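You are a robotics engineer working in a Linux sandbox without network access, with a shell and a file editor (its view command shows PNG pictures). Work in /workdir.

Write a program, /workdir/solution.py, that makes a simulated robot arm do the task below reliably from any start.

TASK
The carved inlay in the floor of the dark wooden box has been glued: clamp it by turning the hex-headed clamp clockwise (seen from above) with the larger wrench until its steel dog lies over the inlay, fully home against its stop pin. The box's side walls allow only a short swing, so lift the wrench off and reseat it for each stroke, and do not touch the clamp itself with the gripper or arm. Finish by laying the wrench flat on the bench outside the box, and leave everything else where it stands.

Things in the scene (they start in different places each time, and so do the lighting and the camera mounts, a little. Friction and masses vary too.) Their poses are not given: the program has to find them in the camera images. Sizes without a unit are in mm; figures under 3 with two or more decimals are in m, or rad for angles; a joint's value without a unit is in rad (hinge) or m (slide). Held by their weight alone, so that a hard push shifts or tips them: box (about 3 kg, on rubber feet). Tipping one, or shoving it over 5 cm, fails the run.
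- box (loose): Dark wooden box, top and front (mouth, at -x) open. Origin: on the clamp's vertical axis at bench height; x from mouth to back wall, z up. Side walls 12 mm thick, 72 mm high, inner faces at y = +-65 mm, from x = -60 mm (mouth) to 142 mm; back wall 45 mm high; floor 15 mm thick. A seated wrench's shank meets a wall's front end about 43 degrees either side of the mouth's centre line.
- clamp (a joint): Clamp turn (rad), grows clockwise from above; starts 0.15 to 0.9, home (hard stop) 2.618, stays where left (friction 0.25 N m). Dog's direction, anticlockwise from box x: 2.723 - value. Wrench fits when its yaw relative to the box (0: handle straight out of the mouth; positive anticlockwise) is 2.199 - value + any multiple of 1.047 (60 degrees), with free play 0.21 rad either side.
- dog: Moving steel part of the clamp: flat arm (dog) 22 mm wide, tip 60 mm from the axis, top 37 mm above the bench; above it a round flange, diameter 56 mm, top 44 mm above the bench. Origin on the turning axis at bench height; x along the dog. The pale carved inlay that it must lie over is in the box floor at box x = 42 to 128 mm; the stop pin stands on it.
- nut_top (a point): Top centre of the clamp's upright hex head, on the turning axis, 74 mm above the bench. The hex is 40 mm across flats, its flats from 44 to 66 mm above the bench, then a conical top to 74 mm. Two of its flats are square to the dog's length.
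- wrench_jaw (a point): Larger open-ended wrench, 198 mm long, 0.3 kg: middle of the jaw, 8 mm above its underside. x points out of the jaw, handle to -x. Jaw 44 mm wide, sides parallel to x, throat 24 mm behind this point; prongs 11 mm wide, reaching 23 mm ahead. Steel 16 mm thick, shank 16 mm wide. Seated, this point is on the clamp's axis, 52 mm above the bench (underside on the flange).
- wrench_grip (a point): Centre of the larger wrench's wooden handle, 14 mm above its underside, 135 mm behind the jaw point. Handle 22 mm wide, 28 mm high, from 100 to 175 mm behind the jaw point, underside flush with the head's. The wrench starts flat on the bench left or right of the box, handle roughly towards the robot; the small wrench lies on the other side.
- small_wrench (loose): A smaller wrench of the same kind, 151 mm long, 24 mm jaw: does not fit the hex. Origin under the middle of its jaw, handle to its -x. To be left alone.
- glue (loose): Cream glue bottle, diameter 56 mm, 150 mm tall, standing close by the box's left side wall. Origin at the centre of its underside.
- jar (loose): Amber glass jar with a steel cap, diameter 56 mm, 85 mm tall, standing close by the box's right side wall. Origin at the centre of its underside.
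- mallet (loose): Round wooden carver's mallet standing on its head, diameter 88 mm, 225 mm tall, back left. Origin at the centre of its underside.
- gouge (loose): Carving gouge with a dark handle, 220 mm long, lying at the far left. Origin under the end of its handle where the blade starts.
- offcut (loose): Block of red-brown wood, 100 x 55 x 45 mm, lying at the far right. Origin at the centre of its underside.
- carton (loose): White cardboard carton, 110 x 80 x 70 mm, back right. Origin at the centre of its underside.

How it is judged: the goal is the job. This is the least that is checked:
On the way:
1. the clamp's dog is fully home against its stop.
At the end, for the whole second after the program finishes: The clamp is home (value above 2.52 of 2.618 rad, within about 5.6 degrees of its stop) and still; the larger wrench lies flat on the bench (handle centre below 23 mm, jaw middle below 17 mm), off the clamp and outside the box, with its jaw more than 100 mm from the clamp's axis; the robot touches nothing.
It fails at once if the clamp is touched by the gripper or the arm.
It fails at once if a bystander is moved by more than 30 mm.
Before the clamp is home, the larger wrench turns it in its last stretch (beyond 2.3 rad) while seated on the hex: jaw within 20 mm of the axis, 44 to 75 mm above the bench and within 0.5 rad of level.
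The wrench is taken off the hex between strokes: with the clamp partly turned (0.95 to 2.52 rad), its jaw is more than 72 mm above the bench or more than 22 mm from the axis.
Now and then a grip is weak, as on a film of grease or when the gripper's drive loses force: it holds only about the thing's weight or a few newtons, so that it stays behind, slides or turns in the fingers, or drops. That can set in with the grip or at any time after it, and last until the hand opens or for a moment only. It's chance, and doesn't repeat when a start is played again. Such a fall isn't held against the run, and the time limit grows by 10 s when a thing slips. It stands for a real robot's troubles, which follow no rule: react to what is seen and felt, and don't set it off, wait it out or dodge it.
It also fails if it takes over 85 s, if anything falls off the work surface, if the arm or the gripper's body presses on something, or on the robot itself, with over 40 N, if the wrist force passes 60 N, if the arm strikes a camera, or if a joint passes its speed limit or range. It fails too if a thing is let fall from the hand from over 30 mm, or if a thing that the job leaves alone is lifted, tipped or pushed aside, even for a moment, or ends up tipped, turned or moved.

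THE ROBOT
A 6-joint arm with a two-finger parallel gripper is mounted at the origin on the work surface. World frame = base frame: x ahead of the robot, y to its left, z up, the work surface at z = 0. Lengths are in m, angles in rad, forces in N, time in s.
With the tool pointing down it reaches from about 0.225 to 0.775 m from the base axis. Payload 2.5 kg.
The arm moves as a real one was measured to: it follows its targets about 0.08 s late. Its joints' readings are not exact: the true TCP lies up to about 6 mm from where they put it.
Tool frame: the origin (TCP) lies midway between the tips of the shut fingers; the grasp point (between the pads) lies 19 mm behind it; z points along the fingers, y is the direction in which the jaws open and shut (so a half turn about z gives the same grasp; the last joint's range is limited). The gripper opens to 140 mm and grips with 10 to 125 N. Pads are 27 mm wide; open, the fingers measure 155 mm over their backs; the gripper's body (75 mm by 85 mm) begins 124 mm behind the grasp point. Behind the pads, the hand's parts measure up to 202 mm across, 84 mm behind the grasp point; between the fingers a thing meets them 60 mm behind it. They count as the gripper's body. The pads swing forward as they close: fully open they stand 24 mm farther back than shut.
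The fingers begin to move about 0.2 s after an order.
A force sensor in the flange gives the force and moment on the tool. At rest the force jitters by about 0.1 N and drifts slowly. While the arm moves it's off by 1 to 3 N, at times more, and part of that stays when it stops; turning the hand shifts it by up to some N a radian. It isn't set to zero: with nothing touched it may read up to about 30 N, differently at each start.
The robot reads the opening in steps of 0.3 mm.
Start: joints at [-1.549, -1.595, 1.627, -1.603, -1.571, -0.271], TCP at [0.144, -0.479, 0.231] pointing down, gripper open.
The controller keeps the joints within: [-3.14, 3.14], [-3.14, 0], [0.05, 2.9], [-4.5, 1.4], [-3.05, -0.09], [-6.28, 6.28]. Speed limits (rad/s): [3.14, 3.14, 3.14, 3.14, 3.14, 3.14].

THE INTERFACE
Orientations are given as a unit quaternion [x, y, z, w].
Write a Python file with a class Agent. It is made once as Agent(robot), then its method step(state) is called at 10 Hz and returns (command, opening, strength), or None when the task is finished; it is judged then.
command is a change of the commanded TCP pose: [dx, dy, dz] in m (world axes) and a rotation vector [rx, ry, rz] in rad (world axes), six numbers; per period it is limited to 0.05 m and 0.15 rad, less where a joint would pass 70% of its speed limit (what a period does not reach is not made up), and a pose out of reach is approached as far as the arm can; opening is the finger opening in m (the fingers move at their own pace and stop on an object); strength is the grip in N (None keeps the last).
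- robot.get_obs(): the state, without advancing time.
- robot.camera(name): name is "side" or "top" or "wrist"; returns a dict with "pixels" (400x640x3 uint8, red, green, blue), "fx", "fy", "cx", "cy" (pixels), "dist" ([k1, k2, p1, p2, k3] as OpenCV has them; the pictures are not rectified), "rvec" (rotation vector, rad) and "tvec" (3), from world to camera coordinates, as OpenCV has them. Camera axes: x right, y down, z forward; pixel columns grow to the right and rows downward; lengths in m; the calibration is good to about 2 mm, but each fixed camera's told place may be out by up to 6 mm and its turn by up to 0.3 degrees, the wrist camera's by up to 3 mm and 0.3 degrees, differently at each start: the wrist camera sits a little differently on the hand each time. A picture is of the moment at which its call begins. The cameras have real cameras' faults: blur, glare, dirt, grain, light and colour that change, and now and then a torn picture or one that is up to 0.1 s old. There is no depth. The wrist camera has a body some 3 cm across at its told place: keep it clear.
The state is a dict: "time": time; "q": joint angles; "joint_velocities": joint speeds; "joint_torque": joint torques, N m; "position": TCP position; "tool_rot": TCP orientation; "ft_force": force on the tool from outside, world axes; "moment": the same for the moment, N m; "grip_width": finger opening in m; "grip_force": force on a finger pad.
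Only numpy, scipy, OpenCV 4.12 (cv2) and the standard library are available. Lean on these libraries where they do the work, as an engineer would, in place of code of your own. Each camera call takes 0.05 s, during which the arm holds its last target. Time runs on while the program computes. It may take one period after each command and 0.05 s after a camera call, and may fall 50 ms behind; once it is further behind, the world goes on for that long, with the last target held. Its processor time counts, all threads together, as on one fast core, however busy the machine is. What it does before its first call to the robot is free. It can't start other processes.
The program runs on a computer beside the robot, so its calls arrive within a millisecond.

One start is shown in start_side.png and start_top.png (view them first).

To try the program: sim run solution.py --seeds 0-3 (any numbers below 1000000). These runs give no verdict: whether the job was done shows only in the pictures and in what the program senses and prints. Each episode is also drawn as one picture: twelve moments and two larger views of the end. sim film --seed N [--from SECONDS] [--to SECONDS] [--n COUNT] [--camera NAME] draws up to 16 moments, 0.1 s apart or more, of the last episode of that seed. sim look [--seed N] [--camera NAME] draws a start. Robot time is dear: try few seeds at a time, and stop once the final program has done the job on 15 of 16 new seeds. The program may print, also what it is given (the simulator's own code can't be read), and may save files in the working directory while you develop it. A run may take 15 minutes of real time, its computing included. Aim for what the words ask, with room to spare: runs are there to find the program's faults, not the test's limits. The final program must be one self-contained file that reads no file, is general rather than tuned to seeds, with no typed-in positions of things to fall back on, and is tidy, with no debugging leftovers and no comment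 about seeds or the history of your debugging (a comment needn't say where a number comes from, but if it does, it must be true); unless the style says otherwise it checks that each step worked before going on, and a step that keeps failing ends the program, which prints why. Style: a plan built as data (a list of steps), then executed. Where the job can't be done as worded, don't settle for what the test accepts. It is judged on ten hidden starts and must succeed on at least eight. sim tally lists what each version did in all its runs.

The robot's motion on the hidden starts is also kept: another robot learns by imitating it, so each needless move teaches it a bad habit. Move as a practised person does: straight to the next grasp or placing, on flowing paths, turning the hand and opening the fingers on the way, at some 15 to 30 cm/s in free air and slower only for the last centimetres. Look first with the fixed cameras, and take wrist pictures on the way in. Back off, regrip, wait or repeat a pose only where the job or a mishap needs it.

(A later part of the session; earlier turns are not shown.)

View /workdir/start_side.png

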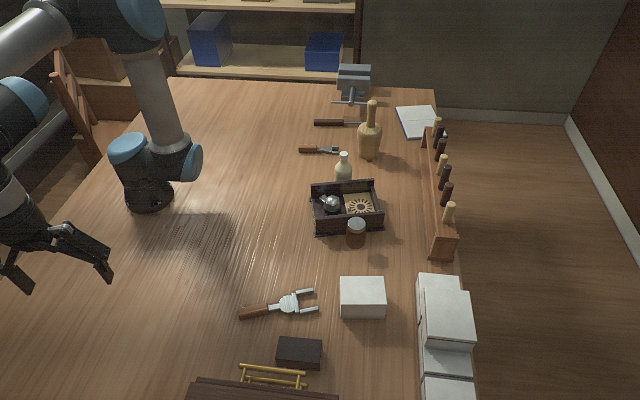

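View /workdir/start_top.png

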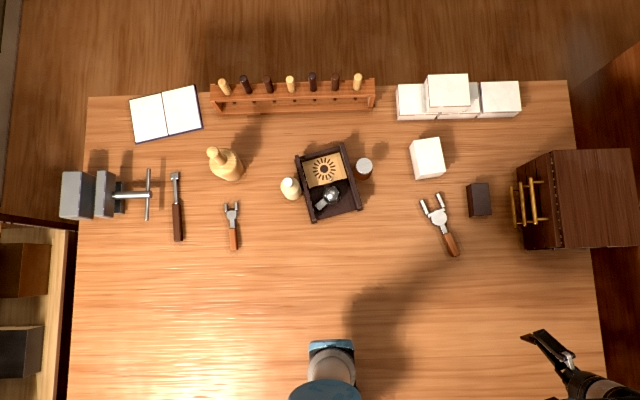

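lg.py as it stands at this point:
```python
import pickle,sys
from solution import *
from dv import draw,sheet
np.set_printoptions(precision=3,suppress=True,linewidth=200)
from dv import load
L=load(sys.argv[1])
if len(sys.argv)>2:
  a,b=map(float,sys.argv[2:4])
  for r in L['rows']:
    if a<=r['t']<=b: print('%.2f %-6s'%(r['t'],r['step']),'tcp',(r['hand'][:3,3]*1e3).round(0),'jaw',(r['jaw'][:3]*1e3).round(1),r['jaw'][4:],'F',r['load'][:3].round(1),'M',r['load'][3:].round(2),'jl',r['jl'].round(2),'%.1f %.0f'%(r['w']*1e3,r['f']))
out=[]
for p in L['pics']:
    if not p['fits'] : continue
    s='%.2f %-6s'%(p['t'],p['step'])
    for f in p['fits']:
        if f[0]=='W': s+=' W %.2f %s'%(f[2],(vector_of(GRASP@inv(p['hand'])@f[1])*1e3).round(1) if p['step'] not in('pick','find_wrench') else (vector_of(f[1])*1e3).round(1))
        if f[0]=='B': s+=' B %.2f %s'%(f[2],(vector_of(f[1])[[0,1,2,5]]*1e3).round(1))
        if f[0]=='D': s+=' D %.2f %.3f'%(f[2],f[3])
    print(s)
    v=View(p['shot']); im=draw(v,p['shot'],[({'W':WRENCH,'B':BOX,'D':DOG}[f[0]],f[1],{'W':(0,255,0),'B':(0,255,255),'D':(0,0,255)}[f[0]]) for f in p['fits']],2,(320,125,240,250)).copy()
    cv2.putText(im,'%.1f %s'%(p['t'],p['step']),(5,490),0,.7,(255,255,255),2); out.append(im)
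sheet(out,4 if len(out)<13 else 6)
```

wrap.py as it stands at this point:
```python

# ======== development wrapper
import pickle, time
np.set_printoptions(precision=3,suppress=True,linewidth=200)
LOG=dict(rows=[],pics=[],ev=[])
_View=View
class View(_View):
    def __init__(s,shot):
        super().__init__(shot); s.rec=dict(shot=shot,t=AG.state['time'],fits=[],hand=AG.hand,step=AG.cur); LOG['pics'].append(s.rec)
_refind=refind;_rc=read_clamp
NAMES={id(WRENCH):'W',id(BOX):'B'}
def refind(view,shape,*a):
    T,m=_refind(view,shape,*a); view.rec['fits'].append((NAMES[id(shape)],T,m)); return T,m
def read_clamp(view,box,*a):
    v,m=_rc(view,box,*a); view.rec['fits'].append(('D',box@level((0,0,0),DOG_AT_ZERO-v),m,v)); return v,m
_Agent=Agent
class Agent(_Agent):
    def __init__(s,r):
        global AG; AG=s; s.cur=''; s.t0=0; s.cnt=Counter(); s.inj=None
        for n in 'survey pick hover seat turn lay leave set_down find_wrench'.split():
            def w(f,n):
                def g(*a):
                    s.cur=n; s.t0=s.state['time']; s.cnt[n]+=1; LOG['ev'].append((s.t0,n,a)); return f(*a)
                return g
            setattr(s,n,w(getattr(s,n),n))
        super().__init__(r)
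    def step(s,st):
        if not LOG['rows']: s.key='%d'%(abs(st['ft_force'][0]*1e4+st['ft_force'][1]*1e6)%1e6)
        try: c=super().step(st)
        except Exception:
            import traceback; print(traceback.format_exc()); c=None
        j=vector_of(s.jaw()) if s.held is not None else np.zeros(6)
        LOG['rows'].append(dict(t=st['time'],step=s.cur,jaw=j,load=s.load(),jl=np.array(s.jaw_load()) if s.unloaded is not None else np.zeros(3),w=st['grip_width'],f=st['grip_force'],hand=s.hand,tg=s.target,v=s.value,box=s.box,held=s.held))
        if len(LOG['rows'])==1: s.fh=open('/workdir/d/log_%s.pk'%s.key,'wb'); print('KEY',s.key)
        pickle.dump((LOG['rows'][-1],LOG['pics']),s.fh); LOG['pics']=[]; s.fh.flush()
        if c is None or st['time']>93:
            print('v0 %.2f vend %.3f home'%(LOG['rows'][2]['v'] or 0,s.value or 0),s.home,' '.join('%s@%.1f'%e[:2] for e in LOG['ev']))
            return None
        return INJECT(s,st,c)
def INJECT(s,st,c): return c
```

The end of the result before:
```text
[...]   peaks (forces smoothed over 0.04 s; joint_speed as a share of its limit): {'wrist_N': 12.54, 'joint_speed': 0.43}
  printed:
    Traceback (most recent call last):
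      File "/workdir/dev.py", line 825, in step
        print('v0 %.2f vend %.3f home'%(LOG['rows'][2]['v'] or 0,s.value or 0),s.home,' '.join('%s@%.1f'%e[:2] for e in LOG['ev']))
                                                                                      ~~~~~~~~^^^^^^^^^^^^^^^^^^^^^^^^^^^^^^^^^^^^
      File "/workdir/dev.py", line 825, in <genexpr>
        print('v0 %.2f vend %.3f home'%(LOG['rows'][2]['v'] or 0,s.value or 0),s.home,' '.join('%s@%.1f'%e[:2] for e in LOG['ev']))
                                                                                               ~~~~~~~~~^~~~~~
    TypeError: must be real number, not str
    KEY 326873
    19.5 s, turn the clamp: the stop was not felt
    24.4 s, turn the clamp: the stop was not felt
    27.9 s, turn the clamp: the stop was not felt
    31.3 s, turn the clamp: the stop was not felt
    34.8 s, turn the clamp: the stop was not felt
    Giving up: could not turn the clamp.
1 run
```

```bash
cd /workdir; sed -i "s/'%s@%.1f'%e\[:2\]/'%s@%.1f'%(e[1],e[0])/" wrap.py; python3 lg.py 326873 2.5 20
```

View /workdir/t.png

```text
2.57 pick   tcp [ 404. -296.    9.] jaw [0. 0. 0.] [0. 0.] F [  3.2 -11.4  -8. ] M [-0.01  0.08 -0.16] jl [0. 0. 0.] 55.0 0
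2.67 pick   tcp [ 404. -296.    9.] jaw [0. 0. 0.] [0. 0.] F [  3.2 -11.5  -7.2] M [-0.03  0.09 -0.17] jl [0. 0. 0.] 55.0 0
2.77 pick   tcp [ 404. -296.    9.] jaw [0. 0. 0.] [0. 0.] F [  3.1 -11.4  -7.3] M [-0.01  0.09 -0.16] jl [0. 0. 0.] 32.5 0
2.87 hover  tcp [ 405. -296.   10.] jaw [-139.9 -335.2    8.8] [-0.001 -0.104] F [  3.  -11.3  -0.7] M [-0.12  0.05 -0.17] jl [0. 0. 0.] 17.2 98
2.97 hover  tcp [ 404. -296.   10.] jaw [-140.3 -334.5    9.2] [ 0.    -0.104] F [  2.5 -11.4 -10.6] M [-0.02  0.2  -0.18] jl [0. 0. 0.] 17.2 98
3.07 hover  tcp [ 404. -295.   15.] jaw [-140.6 -333.6   14.1] [ 0.001 -0.104] F [  2.4 -11.6 -11.9] M [-0.03  0.31 -0.16] jl [0. 0. 0.] 17.2 98
3.17 hover  tcp [ 404. -293.   27.] jaw [-140.5 -331.2   25.5] [ 0.001 -0.104] F [  3.  -12.4 -11.7] M [-0.12  0.29 -0.18] jl [0. 0. 0.] 17.2 98
3.27 hover  tcp [ 403. -285.   40.] jaw [-140.4 -322.4   39.3] [-0.005 -0.113] F [  3.  -12.5 -11. ] M [-0.18  0.25 -0.19] jl [0. 0. 0.] 17.2 98
3.42 hover  tcp [ 400. -271.   52.] jaw [-140.6 -307.5   50.2] [-0.006 -0.112] F [  4.7 -13.2 -10.9] M [-0.36  0.26 -0.18] jl [0. 0. 0.] 17.2 98
3.57 hover  tcp [ 396. -250.   59.] jaw [-140.8 -286.5   57.4] [-0.006 -0.11 ] F [  2.5 -14.6 -12.7] M [-0.42  0.23 -0.2 ] jl [0. 0. 0.] 17.2 98
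3.72 hover  tcp [ 392. -227.   65.] jaw [-141.7 -262.4   62.9] [-0.004 -0.11 ] F [  3.8 -13.9 -11.4] M [-0.4   0.21 -0.2 ] jl [0. 0. 0.] 17.2 98
3.82 hover  tcp [ 387. -204.   70.] jaw [-142.7 -239.4   67.6] [-0.007 -0.11 ] F [  4.6 -11.8 -11.7] M [-0.03  0.26 -0.16] jl [0. 0. 0.] 17.2 98
3.97 hover  tcp [ 383. -178.   75.] jaw [-143.3 -213.7   72.9] [-0.01  -0.112] F [  2.9 -13.6 -13.8] M [-0.4   0.23 -0.2 ] jl [0. 0. 0.] 17.2 98
4.12 hover  tcp [ 379. -154.   80.] jaw [-142.9 -189.3   77.2] [-0.007 -0.114] F [  4.3 -14.9 -10.2] M [-0.41  0.22 -0.21] jl [0. 0. 0.] 17.2 98
4.22 hover  tcp [ 377. -130.   84.] jaw [-141.2 -166.4   80.8] [-0.008 -0.116] F [  3.3 -12.9 -11.1] M [-0.04  0.26 -0.17] jl [0. 0. 0.] 17.2 98
4.37 hover  tcp [ 377. -104.   88.] jaw [-137.8 -140.7   84.6] [-0.009 -0.119] F [  4.2 -14.7  -9. ] M [-0.39  0.27 -0.2 ] jl [0. 0. 0.] 17.2 98
4.52 hover  tcp [378. -79.  92.] jaw [-132.2 -116.8   87.7] [-0.006 -0.122] F [  3.9 -13.4 -10.6] M [-0.39  0.3  -0.19] jl [0. 0. 0.] 17.2 98
4.62 hover  tcp [383. -56.  94.] jaw [-124.4  -95.1   90. ] [-0.007 -0.125] F [  3.9 -12.3 -10.7] M [-0.04  0.26 -0.18] jl [0. 0. 0.] 17.2 98
4.77 hover  tcp [390. -31.  97.] jaw [-113.   -71.5   92. ] [-0.009 -0.127] F [  3.1 -14.  -10.9] M [-0.35  0.37 -0.19] jl [0. 0. 0.] 17.2 98
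4.92 hover  tcp [400.  -8.  98.] jaw [-99.4 -51.   93.3] [-0.01  -0.129] F [  1.8 -13.5 -11.8] M [-0.33  0.43 -0.19] jl [0. 0. 0.] 17.2 98
5.07 hover  tcp [414.  13.  99.] jaw [-82.8 -32.7  93.9] [-0.007 -0.132] F [  1.5 -14.  -11. ] M [-0.28  0.48 -0.19] jl [0. 0. 0.] 17.2 98
5.17 hover  tcp [430.  30. 100.] jaw [-64.1 -18.9  94.4] [-0.01  -0.134] F [  3.1 -11.9 -10.2] M [ 0.05  0.26 -0.15] jl [0. 0. 0.] 17.2 98
5.32 hover  tcp [449.  44.  99.] jaw [-43.2  -7.5  94.5] [-0.016 -0.135] F [  1.8 -12.1 -10.1] M [-0.08  0.43 -0.17] jl [0. 0. 0.] 17.2 98
5.47 hover  tcp [464.  52.  98.] jaw [-27.3  -2.6  92.9] [-0.012 -0.136] F [  2.6 -12.  -10.9] M [-0.04  0.34 -0.17] jl [0. 0. 0.] 17.2 98
5.57 hover  tcp [474.  56.  97.] jaw [-16.8  -0.7  90.9] [-0.009 -0.137] F [  6.  -11.2  -9.8] M [ 0.03  0.05 -0.16] jl [0. 0. 0.] 17.2 98
5.72 hover  tcp [481.  58.  94.] jaw [-9.2  0.3 88. ] [-0.005 -0.137] F [  3.  -12.  -11.3] M [-0.01  0.2  -0.17] jl [0. 0. 0.] 17.2 98
5.82 hover  tcp [485.  59.  92.] jaw [-5.6  0.5 85.3] [-0.004 -0.138] F [  4.  -11.8 -11.2] M [ 0.01  0.06 -0.16] jl [0. 0. 0.] 17.2 98
5.97 hover  tcp [486.  59.  90.] jaw [-13.6  13.8  81.1] [-0.005 -0.228] F [  3.  -12.4  -9. ] M [-0.53 -0.04 -0.37] jl [0. 0. 0.] 17.2 98
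6.12 hover  tcp [487.  58.  90.] jaw [-13.3  13.4  81.1] [-0.005 -0.225] F [  3.2 -11.9  -9.8] M [-0.34  0.07 -0.32] jl [0. 0. 0.] 17.2 98
6.22 hover  tcp [489.  54.  90.] jaw [-11.7  11.4  81.3] [-0.004 -0.209] F [  3.3 -10.   -9.9] M [ 0.12  0.17 -0.15] jl [0. 0. 0.] 17.2 98
6.32 hover  tcp [493.  48.  91.] jaw [-9.   7.6 81.7] [-0.002 -0.184] F [  3.2 -11.  -11.3] M [-0.02  0.09 -0.16] jl [0. 0. 0.] 17.2 98
6.42 hover  tcp [496.  42.  92.] jaw [-6.7  4.2 82.2] [-0.001 -0.162] F [  3.7 -11.  -10.6] M [-0.04  0.08 -0.16] jl [0. 0. 0.] 17.2 98
6.52 hover  tcp [498.  38.  92.] jaw [-5.2  1.9 82.4] [ 0.    -0.147] F [  3.3 -12.  -10.7] M [-0.04  0.08 -0.16] jl [0. 0. 0.] 17.2 98
6.62 seat   tcp [500.  36.  92.] jaw [-4.   0.8 83. ] [ 0.014 -0.141] F [  3.6 -11.5 -11. ] M [-0.07  0.06 -0.16] jl [ 0. -0.  0.] 17.2 98
6.77 seat   tcp [500.  37.  92.] jaw [-3.9  0.8 82.9] [ 0.013 -0.145] F [  3.3 -12.1 -10.3] M [-0.05  0.09 -0.17] jl [ 0.05 -0.19 -0.01] 17.2 98
6.87 seat   tcp [499.  39.  92.] jaw [-4.   0.8 82.6] [ 0.012 -0.164] F [  4.4 -11.2 -10.9] M [-0.04  0.09 -0.16] jl [ 0.11 -0.23 -0.01] 17.2 98
6.97 seat   tcp [499.  43.  91.] jaw [-4.   0.9 82.1] [ 0.01  -0.192] F [  3.7 -11.5 -10. ] M [-0.01  0.1  -0.16] jl [ 0.23 -0.28 -0.03] 17.2 98
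7.07 seat   tcp [499.  47.  90.] jaw [-4.   1.  81.4] [ 0.007 -0.22 ] F [  4.3 -13.1 -10.6] M [-0.01  0.11 -0.19] jl [ 0.22 -0.39 -0.06] 17.2 98
7.17 seat   tcp [498.  51.  89.] jaw [-4.   1.1 80.6] [ 0.005 -0.249] F [  4.1 -11.1 -11.5] M [ 0.    0.14 -0.16] jl [ 0.28 -0.56 -0.04] 17.2 98
7.27 seat   tcp [498.  55.  87.] jaw [-4.   1.3 79.3] [ 0.003 -0.276] F [  4.8 -12.9 -10.7] M [-0.    0.13 -0.17] jl [ 0.27 -0.53 -0.05] 17.2 98
7.37 seat   tcp [498.  57.  84.] jaw [-4.1  1.4 76.6] [ 0.001 -0.294] F [  4.6 -12.2  -9.4] M [ 0.04  0.13 -0.17] jl [ 0.45 -0.49 -0.07] 17.2 98
7.47 seat   tcp [498.  58.  79.] jaw [-4.   1.3 71.9] [ 0.001 -0.297] F [  5.1 -12.1  -9.8] M [-0.    0.12 -0.16] jl [ 0.26 -0.48 -0.04] 17.2 98
7.57 seat   tcp [498.  58.  74.] jaw [-4.1  1.3 66.1] [ 0.001 -0.297] F [  4.6 -11.9 -10.5] M [-0.01  0.12 -0.14] jl [ 0.24 -0.44 -0.01] 17.2 98
7.67 seat   tcp [498.  58.  68.] jaw [-4.1  1.3 60.5] [ 0.001 -0.298] F [  5.4 -12.8 -10.5] M [-0.01  0.12 -0.14] jl [ 0.22 -0.44 -0.01] 17.2 98
7.77 turn   tcp [498.  58.  63.] jaw [-4.2  1.3 55.7] [ 0.001 -0.298] F [  5.3 -11.9  -9.5] M [-0.01  0.12 -0.18] jl [ 0.24 -0.43 -0.05] 17.2 98
7.87 turn   tcp [498.  59.  61.] jaw [-4.1  1.2 53.3] [ 0.001 -0.308] F [  4.7 -12.1  -8.8] M [ 0.03 -0.09 -0.13] jl [ 0.39  1.1  -0.02] 17.2 98
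7.97 turn   tcp [499.  64.  61.] jaw [-3.8  1.2 53.3] [ 0.    -0.346] F [  6.3 -11.5  -8. ] M [ 0.2  -0.06 -0.05] jl [ 1.07  0.86 -0.03] 17.2 98
8.07 turn   tcp [500.  74.  61.] jaw [-3.6  1.7 53.4] [ 0.    -0.413] F [ 4.  -8.3 -8.4] M [0.72 0.04 0.18] jl [ 3.14  0.15 -0.08] 17.2 98
8.17 turn   tcp [502.  85.  61.] jaw [-3.2  2.4 53.4] [ 0.    -0.491] F [ 7.5 -9.  -8.7] M [1.07 0.08 0.28] jl [ 4.54 -0.18 -0.17] 17.2 98
8.27 turn   tcp [504.  93.  61.] jaw [-3.   2.9 53.4] [ 0.    -0.549] F [ 6.7 -9.1 -8.8] M [0.96 0.07 0.32] jl [ 4.1  -0.05 -0.07] 17.2 98
8.37 turn   tcp [506.  98.  61.] jaw [-2.9  3.2 53.4] [ 0.    -0.587] F [ 7.4 -9.7 -7.6] M [0.7  0.   0.36] jl [3.07 0.42 0.11] 17.2 98
8.47 turn   tcp [507. 102.  61.] jaw [-2.8  3.3 53.4] [ 0.    -0.613] F [ 8.6 -9.5 -8.6] M [ 0.61 -0.1   0.34] jl [2.71 1.2  0.13] 17.2 98
8.57 turn   tcp [508. 105.  61.] jaw [-2.6  3.4 53.3] [ 0.    -0.634] F [ 9.3 -9.7 -9.1] M [ 0.58 -0.18  0.32] jl [2.59 1.79 0.13] 17.2 98
8.67 hover  tcp [509. 107.  61.] jaw [-3.2  2.6 53.3] [ 0.    -0.651] F [ 9.2 -9.9 -9. ] M [ 0.47 -0.22  0.28] jl [2.15 2.04 0.15] 17.2 98
8.77 hover  tcp [509. 107.  61.] jaw [-3.1  2.6 53.4] [ 0.    -0.653] F [10.3 -8.7 -9.1] M [ 0.61 -0.31  0.16] jl [ 2.7   2.73 -0.04] 17.2 98
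8.87 hover  tcp [508. 104.  61.] jaw [-3.2  2.6 53.6] [ 0.    -0.626] F [ 8.9 -9.7 -9.5] M [ 0.5  -0.17  0.06] jl [ 2.29  1.72 -0.09] 17.2 98
8.97 hover  tcp [505.  97.  63.] jaw [-3.5  2.6 55.4] [ 0.001 -0.571] F [  8.4 -10.4 -11.9] M [ 0.29  0.16 -0.03] jl [ 1.45 -0.77 -0.06] 17.2 98
9.07 hover  tcp [503.  88.  69.] jaw [-3.9  2.1 60.7] [ 0.002 -0.509] F [  8.1 -11.6 -11.5] M [-0.05  0.13 -0.14] jl [ 0.08 -0.54  0.01] 17.2 98
9.17 hover  tcp [502.  82.  77.] jaw [-4.   1.8 69. ] [ 0.001 -0.469] F [  7.2 -11.6 -11.5] M [-0.07  0.13 -0.13] jl [ 0.   -0.51  0.03] 17.2 98
9.27 hover  tcp [501.  80.  86.] jaw [-3.9  1.5 79. ] [-0.006 -0.456] F [  6.8 -11.  -11.8] M [-0.03  0.13 -0.14] jl [ 0.16 -0.55  0.  ] 17.2 98
9.42 hover  tcp [501.  79.  92.] jaw [-3.9  1.7 85.8] [-0.005 -0.443] F [  6.6 -10.8 -11.8] M [ 0.06  0.16 -0.15] jl [ 0.52 -0.76 -0.06] 17.2 98
9.52 hover  tcp [500.  74.  95.] jaw [-3.8  1.8 88.3] [-0.003 -0.409] F [  5.9 -10.3 -10.5] M [ 0.09  0.12 -0.13] jl [ 0.63 -0.41 -0.06] 17.2 98
9.62 hover  tcp [500.  65.  97.] jaw [-3.6  1.5 90. ] [-0.002 -0.341] F [  4.8 -10.7 -10.1] M [ 0.08  0.12 -0.15] jl [ 0.61 -0.41 -0.07] 17.2 98
9.72 hover  tcp [499.  52.  98.] jaw [-3.5  1.1 91.1] [-0.001 -0.246] F [  4.1 -11.4 -10.1] M [ 0.03  0.13 -0.16] jl [ 0.4  -0.5  -0.05] 17.2 98
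9.82 hover  tcp [501.  37.  99.] jaw [-3.4  0.7 91.6] [-0.001 -0.14 ] F [  4.5 -11.6  -9.5] M [-0.01  0.12 -0.16] jl [ 0.24 -0.48 -0.03] 17.2 98
9.92 hover  tcp [503.  22.  99.] jaw [-3.4  0.3 91.8] [-0.    -0.032] F [  1.6 -10.8 -11.3] M [-0.01  0.14 -0.17] jl [ 0.22 -0.61 -0.03] 17.2 98
10.02 hover  tcp [508.   8.  99.] jaw [-3.4 -0.1 91.7] [0.    0.076] F [  0.5  -9.8 -11.4] M [-0.01  0.15 -0.17] jl [ 0.24 -0.63 -0.04] 17.2 98
10.12 hover  tcp [513.  -6.  99.] jaw [-3.3 -0.5 91.5] [0.    0.185] F [ -0.8 -10.7 -10. ] M [-0.01  0.16 -0.16] jl [ 0.22 -0.72 -0.03] 17.2 98
10.22 hover  tcp [520. -19.  98.] jaw [-3.3 -0.9 90.9] [0.    0.292] F [ -2.6 -11.1  -9.6] M [-0.02  0.17 -0.17] jl [ 0.18 -0.83 -0.04] 17.2 98
10.32 hover  tcp [528. -31.  98.] jaw [-3.4 -1.4 89.9] [0.001 0.392] F [ -3.5 -11.  -10.7] M [-0.08  0.17 -0.16] jl [-0.04 -0.82  0.01] 17.2 98
10.42 hover  tcp [535. -39.  96.] jaw [-3.4 -1.8 88.7] [0.001 0.47 ] F [ -4.2  -8.4 -11.6] M [-0.09  0.17 -0.16] jl [-0.08 -0.82  0.02] 17.2 98
10.52 hover  tcp [540. -45.  95.] jaw [-3.5 -2.  87.4] [0.001 0.525] F [ -5.   -9.2 -11.7] M [-0.07  0.17 -0.15] jl [-0.01 -0.84  0.02] 17.2 98
10.62 hover  tcp [544. -48.  94.] jaw [-3.5 -2.1 86.2] [0.001 0.562] F [ -4.4  -8.7 -11.7] M [-0.07  0.16 -0.15] jl [ 0.01 -0.77  0.01] 17.2 98
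10.72 hover  tcp [546. -51.  92.] jaw [-3.5 -2.2 84.4] [0.001 0.585] F [ -5.7  -7.8 -10.6] M [-0.06  0.15 -0.15] jl [ 0.03 -0.7   0.01] 17.2 98
10.82 seat   tcp [547. -52.  90.] jaw [-0.8  0.5 86.4] [-0.002  0.603] F [ -4.8  -7.4 -11.3] M [-0.06  0.16 -0.15] jl [ 0. -0.  0.] 17.2 98
10.97 seat   tcp [548. -52.  90.] jaw [-0.9  0.4 86. ] [-0.002  0.61 ] F [ -4.7  -6.8 -10.1] M [ 0.02  0.14 -0.14] jl [ 0.31  0.21 -0.03] 17.2 98
11.07 seat   tcp [549. -55.  88.] jaw [-1.6 -0.3 84.4] [-0.001  0.629] F [ -5.7  -6.3 -10.6] M [ 0.01  0.14 -0.15] jl [ 0.25  0.15 -0.04] 17.2 98
11.17 seat   tcp [552. -59.  86.] jaw [-2.5 -1.5 81.6] [-0.     0.657] F [ -5.9  -7.2 -10.3] M [-0.04  0.15 -0.15] jl [ 0.07  0.11 -0.01] 17.2 98
11.27 seat   tcp [553. -61.  82.] jaw [-3.1 -2.4 77.5] [0.    0.675] F [ -5.8  -7.4 -11.2] M [-0.09  0.19 -0.14] jl [-0.13 -0.17  0.03] 17.2 98
11.37 seat   tcp [554. -62.  76.] jaw [-3.3 -2.4 72.2] [0.001 0.679] F [ -5.   -7.5 -10. ] M [-0.05  0.15 -0.15] jl [ 0.03  0.09 -0.  ] 17.2 98
11.47 seat   tcp [554. -62.  71.] jaw [-3.4 -2.4 66.4] [0.001 0.68 ] F [ -5.5  -7.9 -11.3] M [-0.04  0.15 -0.14] jl [ 0.07  0.08 -0.01] 17.2 98
11.57 seat   tcp [554. -62.  65.] jaw [-3.4 -2.4 60.7] [0.001 0.68 ] F [ -5.9  -7.  -11.6] M [-0.02  0.17 -0.14] jl [ 0.13 -0.02 -0.01] 17.2 98
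11.67 turn   tcp [554. -62.  60.] jaw [-3.2 -2.4 56.2] [0.   0.68] F [-7.8 -7.  -6.6] M [-0.07 -0.37 -0.13] jl [-0.05  3.97  0.02] 17.2 98
11.77 turn   tcp [553. -61.  58.] jaw [-2.8 -2.4 54.1] [-0.001  0.67 ] F [-6.1 -6.  -2.3] M [ 0.24 -0.98  0.09] jl [1.19 8.48 0.08] 17.2 99
11.87 turn   tcp [549. -57.  58.] jaw [-2.7 -2.1 54.3] [-0.002  0.632] F [-6.  -5.  -2.1] M [ 0.59 -1.11  0.23] jl [2.57 9.42 0.03] 17.2 99
11.97 turn   tcp [542. -51.  59.] jaw [-2.9 -1.7 54.8] [-0.001  0.565] F [-5.6 -7.3 -3.6] M [ 0.91 -0.88  0.36] jl [ 3.88  7.77 -0.02] 17.2 99
12.07 turn   tcp [533. -42.  59.] jaw [-3.3 -1.  55.5] [-0.001  0.478] F [-3.5 -5.5 -5.3] M [ 1.15 -0.75  0.42] jl [ 4.82  6.77 -0.09] 17.2 99
12.17 turn   tcp [525. -32.  60.] jaw [-3.5 -0.5 56. ] [-0.001  0.388] F [-2.3 -6.2 -6.9] M [ 0.7  -0.68  0.46] jl [3.04 6.22 0.19] 17.2 99
12.27 turn   tcp [518. -22.  60.] jaw [-3.5 -0.  56.6] [-0.001  0.298] F [ 0.3 -7.7 -7.6] M [ 0.46 -1.06  0.35] jl [2.06 9.06 0.22] 17.2 98
12.37 turn   tcp [512. -11.  61.] jaw [-3.4  0.4 57.1] [-0.001  0.208] F [ 2.  -9.6 -9.2] M [ 0.39 -1.56  0.32] jl [ 1.8  12.79  0.23] 17.2 98
12.47 turn   tcp [507.   1.  62.] jaw [-3.3  0.9 58. ] [-0.001  0.118] F [ 5.6 -9.1 -9.3] M [ 0.38 -2.01  0.3 ] jl [ 1.76 16.09  0.21] 17.2 98
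12.57 turn   tcp [503.  13.  63.] jaw [-3.1  1.3 59.2] [-0.002  0.028] F [  9.2  -9.5 -11.5] M [ 0.4  -2.41  0.32] jl [ 1.81 19.07  0.22] 17.2 98
12.67 turn   tcp [500.  25.  64.] jaw [-3.   1.8 60.2] [-0.002 -0.061] F [ 12.  -10.4 -12.2] M [ 0.52 -2.64  0.37] jl [ 2.32 20.8   0.2 ] 17.2 98
12.77 turn   tcp [498.  38.  64.] jaw [-2.9  2.2 60.6] [-0.002 -0.151] F [ 11.6 -11.  -13.9] M [ 0.64 -2.55  0.41] jl [ 2.79 20.08  0.18] 17.2 98
12.87 turn   tcp [497.  50.  64.] jaw [-2.8  2.6 60.5] [-0.001 -0.241] F [ 14.2  -9.8 -15.1] M [ 0.8  -2.45  0.47] jl [ 3.44 19.35  0.15] 17.2 98
12.97 turn   tcp [498.  63.  64.] jaw [-2.5  2.9 60.5] [-0.001 -0.331] F [ 14.4  -9.  -13.5] M [ 0.94 -2.4   0.51] jl [ 3.99 19.    0.12] 17.2 98
13.07 turn   tcp [499.  75.  64.] jaw [-2.2  3.3 60.5] [-0.001 -0.422] F [ 14.9  -8.7 -14.1] M [ 1.08 -2.27  0.58] jl [ 4.55 18.    0.12] 17.2 98
13.17 turn   tcp [502.  86.  64.] jaw [-1.8  3.7 60.5] [-0.001 -0.501] F [ 17.1  -7.7 -13.6] M [ 1.05 -2.64  0.53] jl [ 4.41 20.77  0.09] 17.2 98
13.27 turn   tcp [504.  94.  64.] jaw [-1.7  4.  60.4] [-0.001 -0.556] F [ 17.5  -7.4 -14.3] M [ 1.03 -2.26  0.52] jl [ 4.34 17.94  0.08] 17.2 98
13.37 turn   tcp [506.  99.  64.] jaw [-1.4  4.2 60.5] [-0.001 -0.592] F [ 17.5  -8.2 -14. ] M [ 0.99 -2.26  0.49] jl [ 4.19 17.98  0.07] 17.2 98
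13.47 turn   tcp [507. 102.  64.] jaw [-1.3  4.3 60.4] [-0.001 -0.617] F [ 17.7  -8.9 -14. ] M [ 0.93 -2.25  0.49] jl [ 3.93 17.86  0.1 ] 17.2 98
13.57 turn   tcp [508. 105.  64.] jaw [-1.1  4.4 60.4] [-0.001 -0.638] F [ 17.9  -9.5 -14.1] M [ 0.78 -2.18  0.43] jl [ 3.35 17.39  0.12] 17.2 98
13.67 hover  tcp [509. 107.  64.] jaw [-2.9  2.1 53.4] [-0.001 -0.653] F [ 18.6  -8.6 -14.3] M [ 0.72 -2.22  0.39] jl [ 3.1  17.65  0.12] 17.2 98
13.77 hover  tcp [509. 107.  64.] jaw [-2.9  2.1 53.4] [-0.001 -0.653] F [ 18.2  -8.4 -15.1] M [ 0.72 -2.06  0.28] jl [ 3.11 16.5   0.01] 17.2 98
13.87 hover  tcp [507. 104.  65.] jaw [-3.2  2.4 53.4] [ 0.001 -0.627] F [ 12.8  -8.5 -14.4] M [ 0.64 -0.48  0.15] jl [ 2.76  4.8  -0.08] 17.2 98
13.97 hover  tcp [504.  97.  66.] jaw [-3.8  2.6 55. ] [ 0.002 -0.571] F [  8.   -8.4 -14.2] M [0.38 0.51 0.08] jl [ 1.74 -2.55 -0.  ] 17.2 98
14.07 hover  tcp [502.  88.  72.] jaw [-3.9  2.2 60.7] [ 0.002 -0.508] F [  7.7 -11.4 -11.1] M [ 0.23  0.09 -0.02] jl [ 1.14  0.57 -0.03] 17.2 98
14.17 hover  tcp [501.  83.  80.] jaw [-4.   1.9 69. ] [ 0.001 -0.469] F [  8.2 -10.8  -9. ] M [ 0.03  0.1  -0.09] jl [0.35 0.52 0.01] 17.2 98
14.27 hover  tcp [500.  81.  89.] jaw [-4.4  1.6 74.3] [ 0.026 -0.462] F [  7.  -12.  -10.5] M [-0.04  0.08 -0.14] jl [ 0.05  0.59 -0.  ] 17.2 98
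14.42 hover  tcp [500.  79.  96.] jaw [-4.2  1.7 81.6] [ 0.023 -0.449] F [  6.9 -10.9 -11.9] M [ 0.06  0.11 -0.14] jl [ 0.46  0.39 -0.05] 17.2 98
14.52 hover  tcp [499.  74.  99.] jaw [-4.   1.8 85.5] [ 0.016 -0.412] F [  5.5  -9.9 -10.8] M [ 0.08  0.14 -0.15] jl [ 0.55  0.16 -0.07] 17.2 98
14.62 hover  tcp [499.  65. 101.] jaw [-3.8  1.6 88.2] [ 0.011 -0.343] F [  5.1 -10.1 -10.9] M [ 0.08  0.17 -0.16] jl [ 0.54 -0.   -0.08] 17.2 98
14.72 hover  tcp [498.  52. 102.] jaw [-3.6  1.2 89.9] [ 0.007 -0.248] F [  3.9 -11.5 -10.3] M [ 0.03  0.17 -0.16] jl [ 0.34 -0.04 -0.06] 17.2 98
14.82 hover  tcp [500.  37. 103.] jaw [-3.5  0.7 90.8] [ 0.005 -0.141] F [  2.7 -11.6 -10.9] M [-0.01  0.19 -0.16] jl [ 0.17 -0.21 -0.03] 17.2 98
14.92 hover  tcp [502.  22. 103.] jaw [-3.4  0.3 91.3] [ 0.003 -0.032] F [  1.4 -10.6 -10.5] M [-0.03  0.19 -0.17] jl [ 0.12 -0.22 -0.04] 17.2 98
15.02 hover  tcp [507.   7. 103.] jaw [-3.4 -0.1 91.4] [0.003 0.076] F [ -0.7 -11.9 -10.4] M [-0.02  0.21 -0.17] jl [ 0.13 -0.33 -0.04] 17.2 98
15.12 hover  tcp [513.  -6. 103.] jaw [-3.4 -0.5 91.2] [0.002 0.184] F [ -2.2  -9.9 -11.4] M [-0.02  0.23 -0.17] jl [ 0.13 -0.46 -0.04] 17.2 98
15.22 hover  tcp [520. -20. 102.] jaw [-3.4 -0.9 90.7] [0.001 0.292] F [ -3.5  -9.4 -12.4] M [-0.03  0.23 -0.17] jl [ 0.11 -0.48 -0.04] 17.2 98
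15.32 hover  tcp [528. -31. 101.] jaw [-3.4 -1.4 89.8] [0.001 0.392] F [ -2.8  -9.2 -12.5] M [-0.08  0.24 -0.17] jl [-0.11 -0.59 -0.01] 17.2 98
15.42 hover  tcp [534. -40. 100.] jaw [-3.4 -1.8 88.7] [0.001 0.47 ] F [ -4.4 -10.1  -9.6] M [-0.11  0.24 -0.16] jl [-0.21 -0.54  0.01] 17.2 98
15.52 hover  tcp [540. -45.  99.] jaw [-3.5 -2.  87.4] [0.001 0.525] F [ -4.9  -7.3 -10.9] M [-0.08  0.25 -0.14] jl [-0.11 -0.6   0.02] 17.2 98
15.62 hover  tcp [543. -49.  98.] jaw [-3.5 -2.1 86.1] [0.001 0.562] F [ -6.1  -7.4 -11.3] M [-0.06  0.25 -0.15] jl [-0.  -0.6  0. ] 17.2 98
15.72 hover  tcp [546. -51.  96.] jaw [-3.5 -2.2 84.4] [0.001 0.585] F [ -5.3  -7.2 -11.3] M [-0.06  0.24 -0.14] jl [-0.03 -0.54  0.01] 17.2 98
15.82 seat   tcp [547. -52.  94.] jaw [ 0.6  0.8 92.6] [-0.036  0.605] F [ -5.5  -7.2 -12.1] M [-0.04  0.25 -0.14] jl [ 0. -0.  0.] 17.2 98
15.97 seat   tcp [547. -53.  94.] jaw [ 0.3  0.7 91.7] [-0.034  0.612] F [ -6.3  -6.9 -10.3] M [-0.    0.23 -0.15] jl [ 0.17  0.14 -0.03] 17.2 98
16.07 seat   tcp [548. -55.  92.] jaw [-0.6 -0.2 88.7] [-0.025  0.63 ] F [ -6.3  -6.8 -11.6] M [ 0.01  0.2  -0.15] jl [ 0.2   0.34 -0.03] 17.2 98
16.17 seat   tcp [550. -59.  89.] jaw [-2.  -1.3 83.9] [-0.012  0.655] F [ -4.8  -5.7 -10.3] M [-0.03  0.15 -0.13] jl [ 0.07  0.74 -0.  ] 17.2 98
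16.27 seat   tcp [551. -61.  85.] jaw [-2.9 -2.2 78.6] [-0.003  0.674] F [ -4.6  -5.9 -11.3] M [-0.03  0.13 -0.1 ] jl [0.07 0.91 0.03] 17.2 98
16.37 seat   tcp [552. -62.  79.] jaw [-3.3 -2.4 72.8] [0.    0.679] F [ -6.3  -6.9 -11. ] M [-0.03  0.12 -0.13] jl [0.05 0.98 0.  ] 17.2 98
16.47 seat   tcp [552. -62.  73.] jaw [-3.3 -2.4 66.8] [0.001 0.68 ] F [ -5.8  -6.5 -12. ] M [ 0.01  0.12 -0.12] jl [ 0.21  0.93 -0.01] 17.2 98
16.57 seat   tcp [551. -62.  68.] jaw [-3.4 -2.4 61. ] [0.001 0.68 ] F [ -6.3  -6.4 -11.8] M [-0.01  0.12 -0.13] jl [ 0.14  0.93 -0.01] 17.2 98
16.67 turn   tcp [552. -62.  63.] jaw [-3.3 -2.4 56.2] [0.   0.68] F [-7.2 -6.1 -6.7] M [ 0.04 -0.27 -0.08] jl [0.35 3.86 0.01] 17.2 99
16.77 turn   tcp [551. -61.  60.] jaw [-2.9 -2.4 54. ] [-0.001  0.67 ] F [-6.6 -6.  -3.3] M [ 0.35 -0.85  0.12] jl [1.59 8.12 0.05] 17.2 99
16.87 turn   tcp [547. -58.  61.] jaw [-2.8 -2.1 54.1] [-0.001  0.632] F [-4.2 -5.8 -4.6] M [ 0.62 -1.2   0.27] jl [ 2.64 10.75  0.05] 17.2 99
16.97 turn   tcp [540. -51.  61.] jaw [-2.9 -1.6 54.8] [-0.001  0.565] F [-6.  -6.  -2.7] M [ 0.92 -0.98  0.37] jl [ 3.84  9.14 -0.01] 17.2 99
17.07 turn   tcp [531. -42.  62.] jaw [-3.3 -1.  55.5] [-0.001  0.478] F [-4.1 -5.5 -6.7] M [ 0.69 -0.8   0.41] jl [2.96 7.77 0.15] 17.2 99
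17.17 turn   tcp [523. -33.  63.] jaw [-3.4 -0.6 56.3] [-0.001  0.388] F [ 0.2 -7.6 -7.4] M [ 0.37 -1.08  0.34] jl [1.67 9.84 0.26] 17.2 99
17.27 turn   tcp [516. -22.  63.] jaw [-3.4 -0.1 56.9] [-0.001  0.298] F [  1.1 -10.2 -10.3] M [ 0.25 -1.58  0.28] jl [ 1.18 13.59  0.26] 17.2 99
17.37 turn   tcp [510. -11.  64.] jaw [-3.3  0.4 57.8] [-0.001  0.208] F [  4.9 -10.4 -12.5] M [ 0.31 -2.07  0.29] jl [ 1.41 17.21  0.24] 17.2 98
17.47 turn   tcp [505.   1.  65.] jaw [-3.3  0.9 59. ] [-0.001  0.119] F [  9.4 -10.4 -13.3] M [ 0.38 -2.44  0.31] jl [ 1.69 19.95  0.22] 17.2 98
17.57 turn   tcp [501.  13.  67.] jaw [-3.2  1.4 60.1] [-0.001  0.029] F [ 10.6  -9.6 -15.4] M [ 0.51 -2.61  0.36] jl [ 2.22 21.15  0.2 ] 17.2 98
17.67 turn   tcp [498.  25.  67.] jaw [-3.2  1.8 60.3] [-0.001 -0.061] F [ 11.  -10.1 -15. ] M [ 0.65 -2.38  0.42] jl [ 2.79 19.45  0.18] 17.2 98
17.77 turn   tcp [496.  37.  67.] jaw [-3.1  2.1 60.3] [-0.001 -0.151] F [ 11.3  -9.3 -14.7] M [ 0.84 -2.41  0.49] jl [ 3.55 19.69  0.15] 17.2 98
17.87 turn   tcp [495.  50.  67.] jaw [-2.9  2.6 60.3] [-0.001 -0.241] F [ 14.8  -9.3 -14.3] M [ 0.99 -2.36  0.54] jl [ 4.14 19.34  0.13] 17.2 98
17.97 turn   tcp [495.  63.  67.] jaw [-2.6  3.  60.4] [-0.001 -0.331] F [ 14.9  -8.1 -15.1] M [ 1.15 -2.22  0.62] jl [ 4.76 18.31  0.12] 17.2 98
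18.07 turn   tcp [497.  74.  67.] jaw [-2.3  3.4 60.4] [-0.001 -0.413] F [ 15.7  -7.2 -13.9] M [ 1.16 -2.26  0.59] jl [ 4.8  18.6   0.08] 17.2 98
18.17 turn   tcp [499.  82.  67.] jaw [-2.1  3.8 60.4] [-0.001 -0.473] F [ 15.3  -8.7 -14.6] M [ 1.14 -2.24  0.56] jl [ 4.76 18.43  0.05] 17.2 98
18.27 turn   tcp [500.  88.  67.] jaw [-1.9  4.  60.4] [-0.001 -0.514] F [ 16.8  -8.3 -14.6] M [ 1.07 -2.25  0.55] jl [ 4.47 18.49  0.08] 17.2 98
18.37 turn   tcp [501.  92.  67.] jaw [-1.7  4.2 60.4] [-0.001 -0.54 ] F [ 17.2  -8.7 -14.9] M [ 1.03 -2.29  0.53] jl [ 4.31 18.79  0.09] 17.2 98
18.47 turn   tcp [502.  95.  67.] jaw [-1.6  4.3 60.4] [-0.001 -0.561] F [ 17.2  -9.1 -14.3] M [ 0.98 -2.27  0.51] jl [ 4.11 18.66  0.09] 17.2 98
18.57 turn   tcp [503.  97.  67.] jaw [-1.4  4.4 60.4] [-0.001 -0.582] F [ 16.9  -9.9 -14.6] M [ 0.84 -2.22  0.47] jl [ 3.55 18.33  0.13] 17.2 98
18.67 turn   tcp [504. 100.  67.] jaw [-1.2  4.6 60.4] [-0.001 -0.602] F [ 18.5  -9.4 -14.6] M [ 0.8  -2.24  0.45] jl [ 3.39 18.44  0.13] 17.2 98
18.77 turn   tcp [505. 103.  67.] jaw [-1.1  4.7 60.3] [-0.001 -0.622] F [ 17.2  -8.7 -14.6] M [ 0.7  -2.17  0.42] jl [ 2.97 17.94  0.16] 17.2 98
18.87 turn   tcp [506. 106.  67.] jaw [-0.9  4.8 60.3] [-0.001 -0.642] F [ 17.8  -9.7 -13.8] M [ 0.64 -2.18  0.38] jl [ 2.74 17.97  0.15] 17.2 98
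18.97 turn   tcp [507. 108.  67.] jaw [-0.8  4.9 60.3] [-0.001 -0.662] F [ 18.2  -9.6 -14.8] M [ 0.62 -2.17  0.38] jl [ 2.67 17.92  0.16] 17.2 98
19.07 turn   tcp [508. 111.  67.] jaw [-0.6  5.  60.3] [-0.    -0.682] F [ 18.1 -10.3 -15.1] M [ 0.61 -2.15  0.36] jl [ 2.62 17.8   0.15] 17.2 98
19.17 turn   tcp [510. 113.  67.] jaw [-0.4  5.1 60.3] [-0.    -0.702] F [ 18.  -10.7 -14. ] M [ 0.5  -2.1   0.34] jl [ 2.18 17.44  0.18] 17.2 98
19.27 turn   tcp [511. 116.  67.] jaw [-0.3  5.2 60.3] [-0.    -0.722] F [ 19.2  -9.5 -15.1] M [ 0.5  -2.07  0.34] jl [ 2.18 17.18  0.18] 17.2 98
19.37 turn   tcp [512. 119.  67.] jaw [-0.1  5.2 60.3] [-0.    -0.742] F [ 19.4  -9.3 -14.8] M [ 0.5  -2.05  0.35] jl [ 2.17 17.02  0.19] 17.2 98
19.47 hover  tcp [513. 120.  67.] jaw [-2.9  2.4 53.2] [ 0.    -0.756] F [ 16.9 -11.3 -13.5] M [ 0.01 -1.43  0.45] jl [ 0.21 12.41  0.56] 17.2 98
19.57 hover  tcp [513. 120.  67.] jaw [-2.9  2.5 53.1] [ 0.    -0.753] F [ 17.   -9.4 -13.8] M [ 0.48 -1.44  0.22] jl [ 2.11 12.49  0.07] 17.2 98
19.67 hover  tcp [511. 117.  67.] jaw [-3.1  2.9 53.2] [ 0.001 -0.725] F [ 10.5  -9.6 -13.5] M [0.5  0.13 0.08] jl [ 2.2   0.89 -0.08] 17.2 98
19.77 hover  tcp [507. 110.  69.] jaw [-3.7  3.  55. ] [ 0.003 -0.669] F [ 11.3  -9.9 -14.2] M [0.23 0.51 0.03] jl [ 1.1  -1.96  0.02] 17.2 98
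19.87 hover  tcp [504. 102.  75.] jaw [-3.7  2.5 61. ] [ 0.002 -0.606] F [ 10.  -10.6 -11.1] M [ 0.09  0.04 -0.06] jl [0.52 1.59 0.01] 17.2 98
19.97 hover  tcp [503.  96.  83.] jaw [-3.8  2.1 69.4] [ 0.001 -0.567] F [  9.  -10.9 -10.8] M [-0.08  0.05 -0.13] jl [-0.14  1.46  0.03] 17.2 98
0.10 survey D 0.68 0.242
1.82 pick   W 0.80 [ 404.4 -295.8   14.    -0.    -0.    52. ]
3.27 hover  W 0.83 [-0.2  2.8 -0.5 -0.6 -5.2 -8.9]
3.42 hover  W 0.83 [-0.2  2.7 -1.  -0.6 -6.9 -7.8]
3.57 hover  W 0.84 [ 0.1  2.6 -1.7 -0.8 -9.  -7.1]
3.82 hover  W 0.85 [  0.    2.4  -2.2  -0.9 -13.5  -6.4]
3.97 hover  W 0.85 [ -0.1   2.4  -2.8  -1.3 -18.1  -6.4]
4.22 hover  W 0.86 [  0.    2.3  -3.4  -1.3 -21.1  -5.6]
4.37 hover  W 0.86 [  0.1   2.3  -3.9  -1.4 -24.4  -5.5]
4.62 hover  W 0.86 [  0.1   2.3  -4.5  -1.3 -28.1  -5.6]
4.77 hover  W 0.86 [  0.2   2.2  -5.   -1.2 -32.1  -5. ]
4.92 hover  W 0.86 [  0.2   2.   -5.5  -1.6 -36.1  -4. ]
5.17 hover  W 0.86 [  0.2   2.1  -5.9  -1.9 -40.8  -4.4]
5.32 hover  W 0.87 [  0.2   2.1  -5.9  -2.4 -50.1  -3.4] B 0.15 [636.3  52.1  -0.  235.5]
5.57 hover  W 0.88 [  0.4   2.1  -6.1  -2.7 -51.2  -3.6]
5.82 hover  W 0.87 [  0.4   2.   -6.2  -2.9 -53.3  -3.9]
5.97 hover  W 0.85 [  0.5   2.   -6.2  -2.9 -57.   -6. ] B 0.43 [638.3  52.8   2.4 243.7] D 0.21 0.405
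6.62 hover  W 0.87 [  0.4   2.   -5.8  -3.8 -44.1  -3. ] B 0.60 [637.9  53.    0.6 249.2] D 0.72 0.402
9.27 hover  W 0.85 [  0.4   2.2  -5.8  -4.2 -51.3  -5.9] B 0.60 [639.9  53.5  -0.6 244.7] D 0.05 0.914
10.82 hover  W 0.86 [  0.5   1.6  -5.7  -5.6 -53.9   0.2] B 0.74 [636.1  51.1  -2.6 248.4] D 0.82 0.464
14.27 hover  W 0.84 [  0.3   2.6  -6.   -6.3 -28.8  -9.2] B 0.61 [638.4  53.3   0.4 240.9] D 0.82 1.438
15.82 hover  W 0.86 [  0.7   2.2  -5.8  -8.2 -66.9  -2.4] B 0.78 [634.1  50.8  -0.3 245.1] D 0.61 1.450
20.07 hover  W 0.83 [  0.3   2.   -5.7  -7.7 -51.4  -4.4] B 0.54 [636.4  52.4   3.4 237.5] D 0.79 2.544
21.72 hover  W 0.85 [  0.5   1.8  -5.   -8.7 -44.5   0.3] B 0.74 [632.   49.9   0.6 244.2] D 0.88 2.570
22.17 hover  W 0.85 [  0.5   1.7  -4.2  -9.9 -39.4   0. ] B 0.69 [632.7  50.5  -1.6 241.4] D 0.85 2.567
25.02 hover  W 0.87 [  0.4   1.8  -3.4 -11.6 -37.5  -0. ] B 0.56 [632.7  50.9  -0.  246.4] D 0.74 2.613
25.67 hover  W 0.87 [  0.4   1.8  -2.9 -12.2 -31.3  -0.7] B 0.68 [632.7  50.8  -1.1 240. ] D 0.80 2.610
28.52 hover  W 0.86 [  0.3   1.9  -2.3 -12.9 -27.3  -0.8] B 0.57 [632.6  50.7   0.2 248.2] D 0.80 2.610
29.17 hover  W 0.87 [  0.5   1.9  -2.1 -13.6 -39.7  -1.2] B 0.69 [632.7  50.6  -1.1 242.3] D 0.82 2.607
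31.92 hover  W 0.86 [  0.3   1.9  -1.9 -14.9 -27.3  -0.2] B 0.57 [632.   50.7   1.5 248.7] D 0.76 2.617
32.57 hover  W 0.86 [  0.4   1.8  -1.6 -14.8 -20.4  -0.3] B 0.70 [632.2  50.6   0.  241. ] D 0.82 2.615
```

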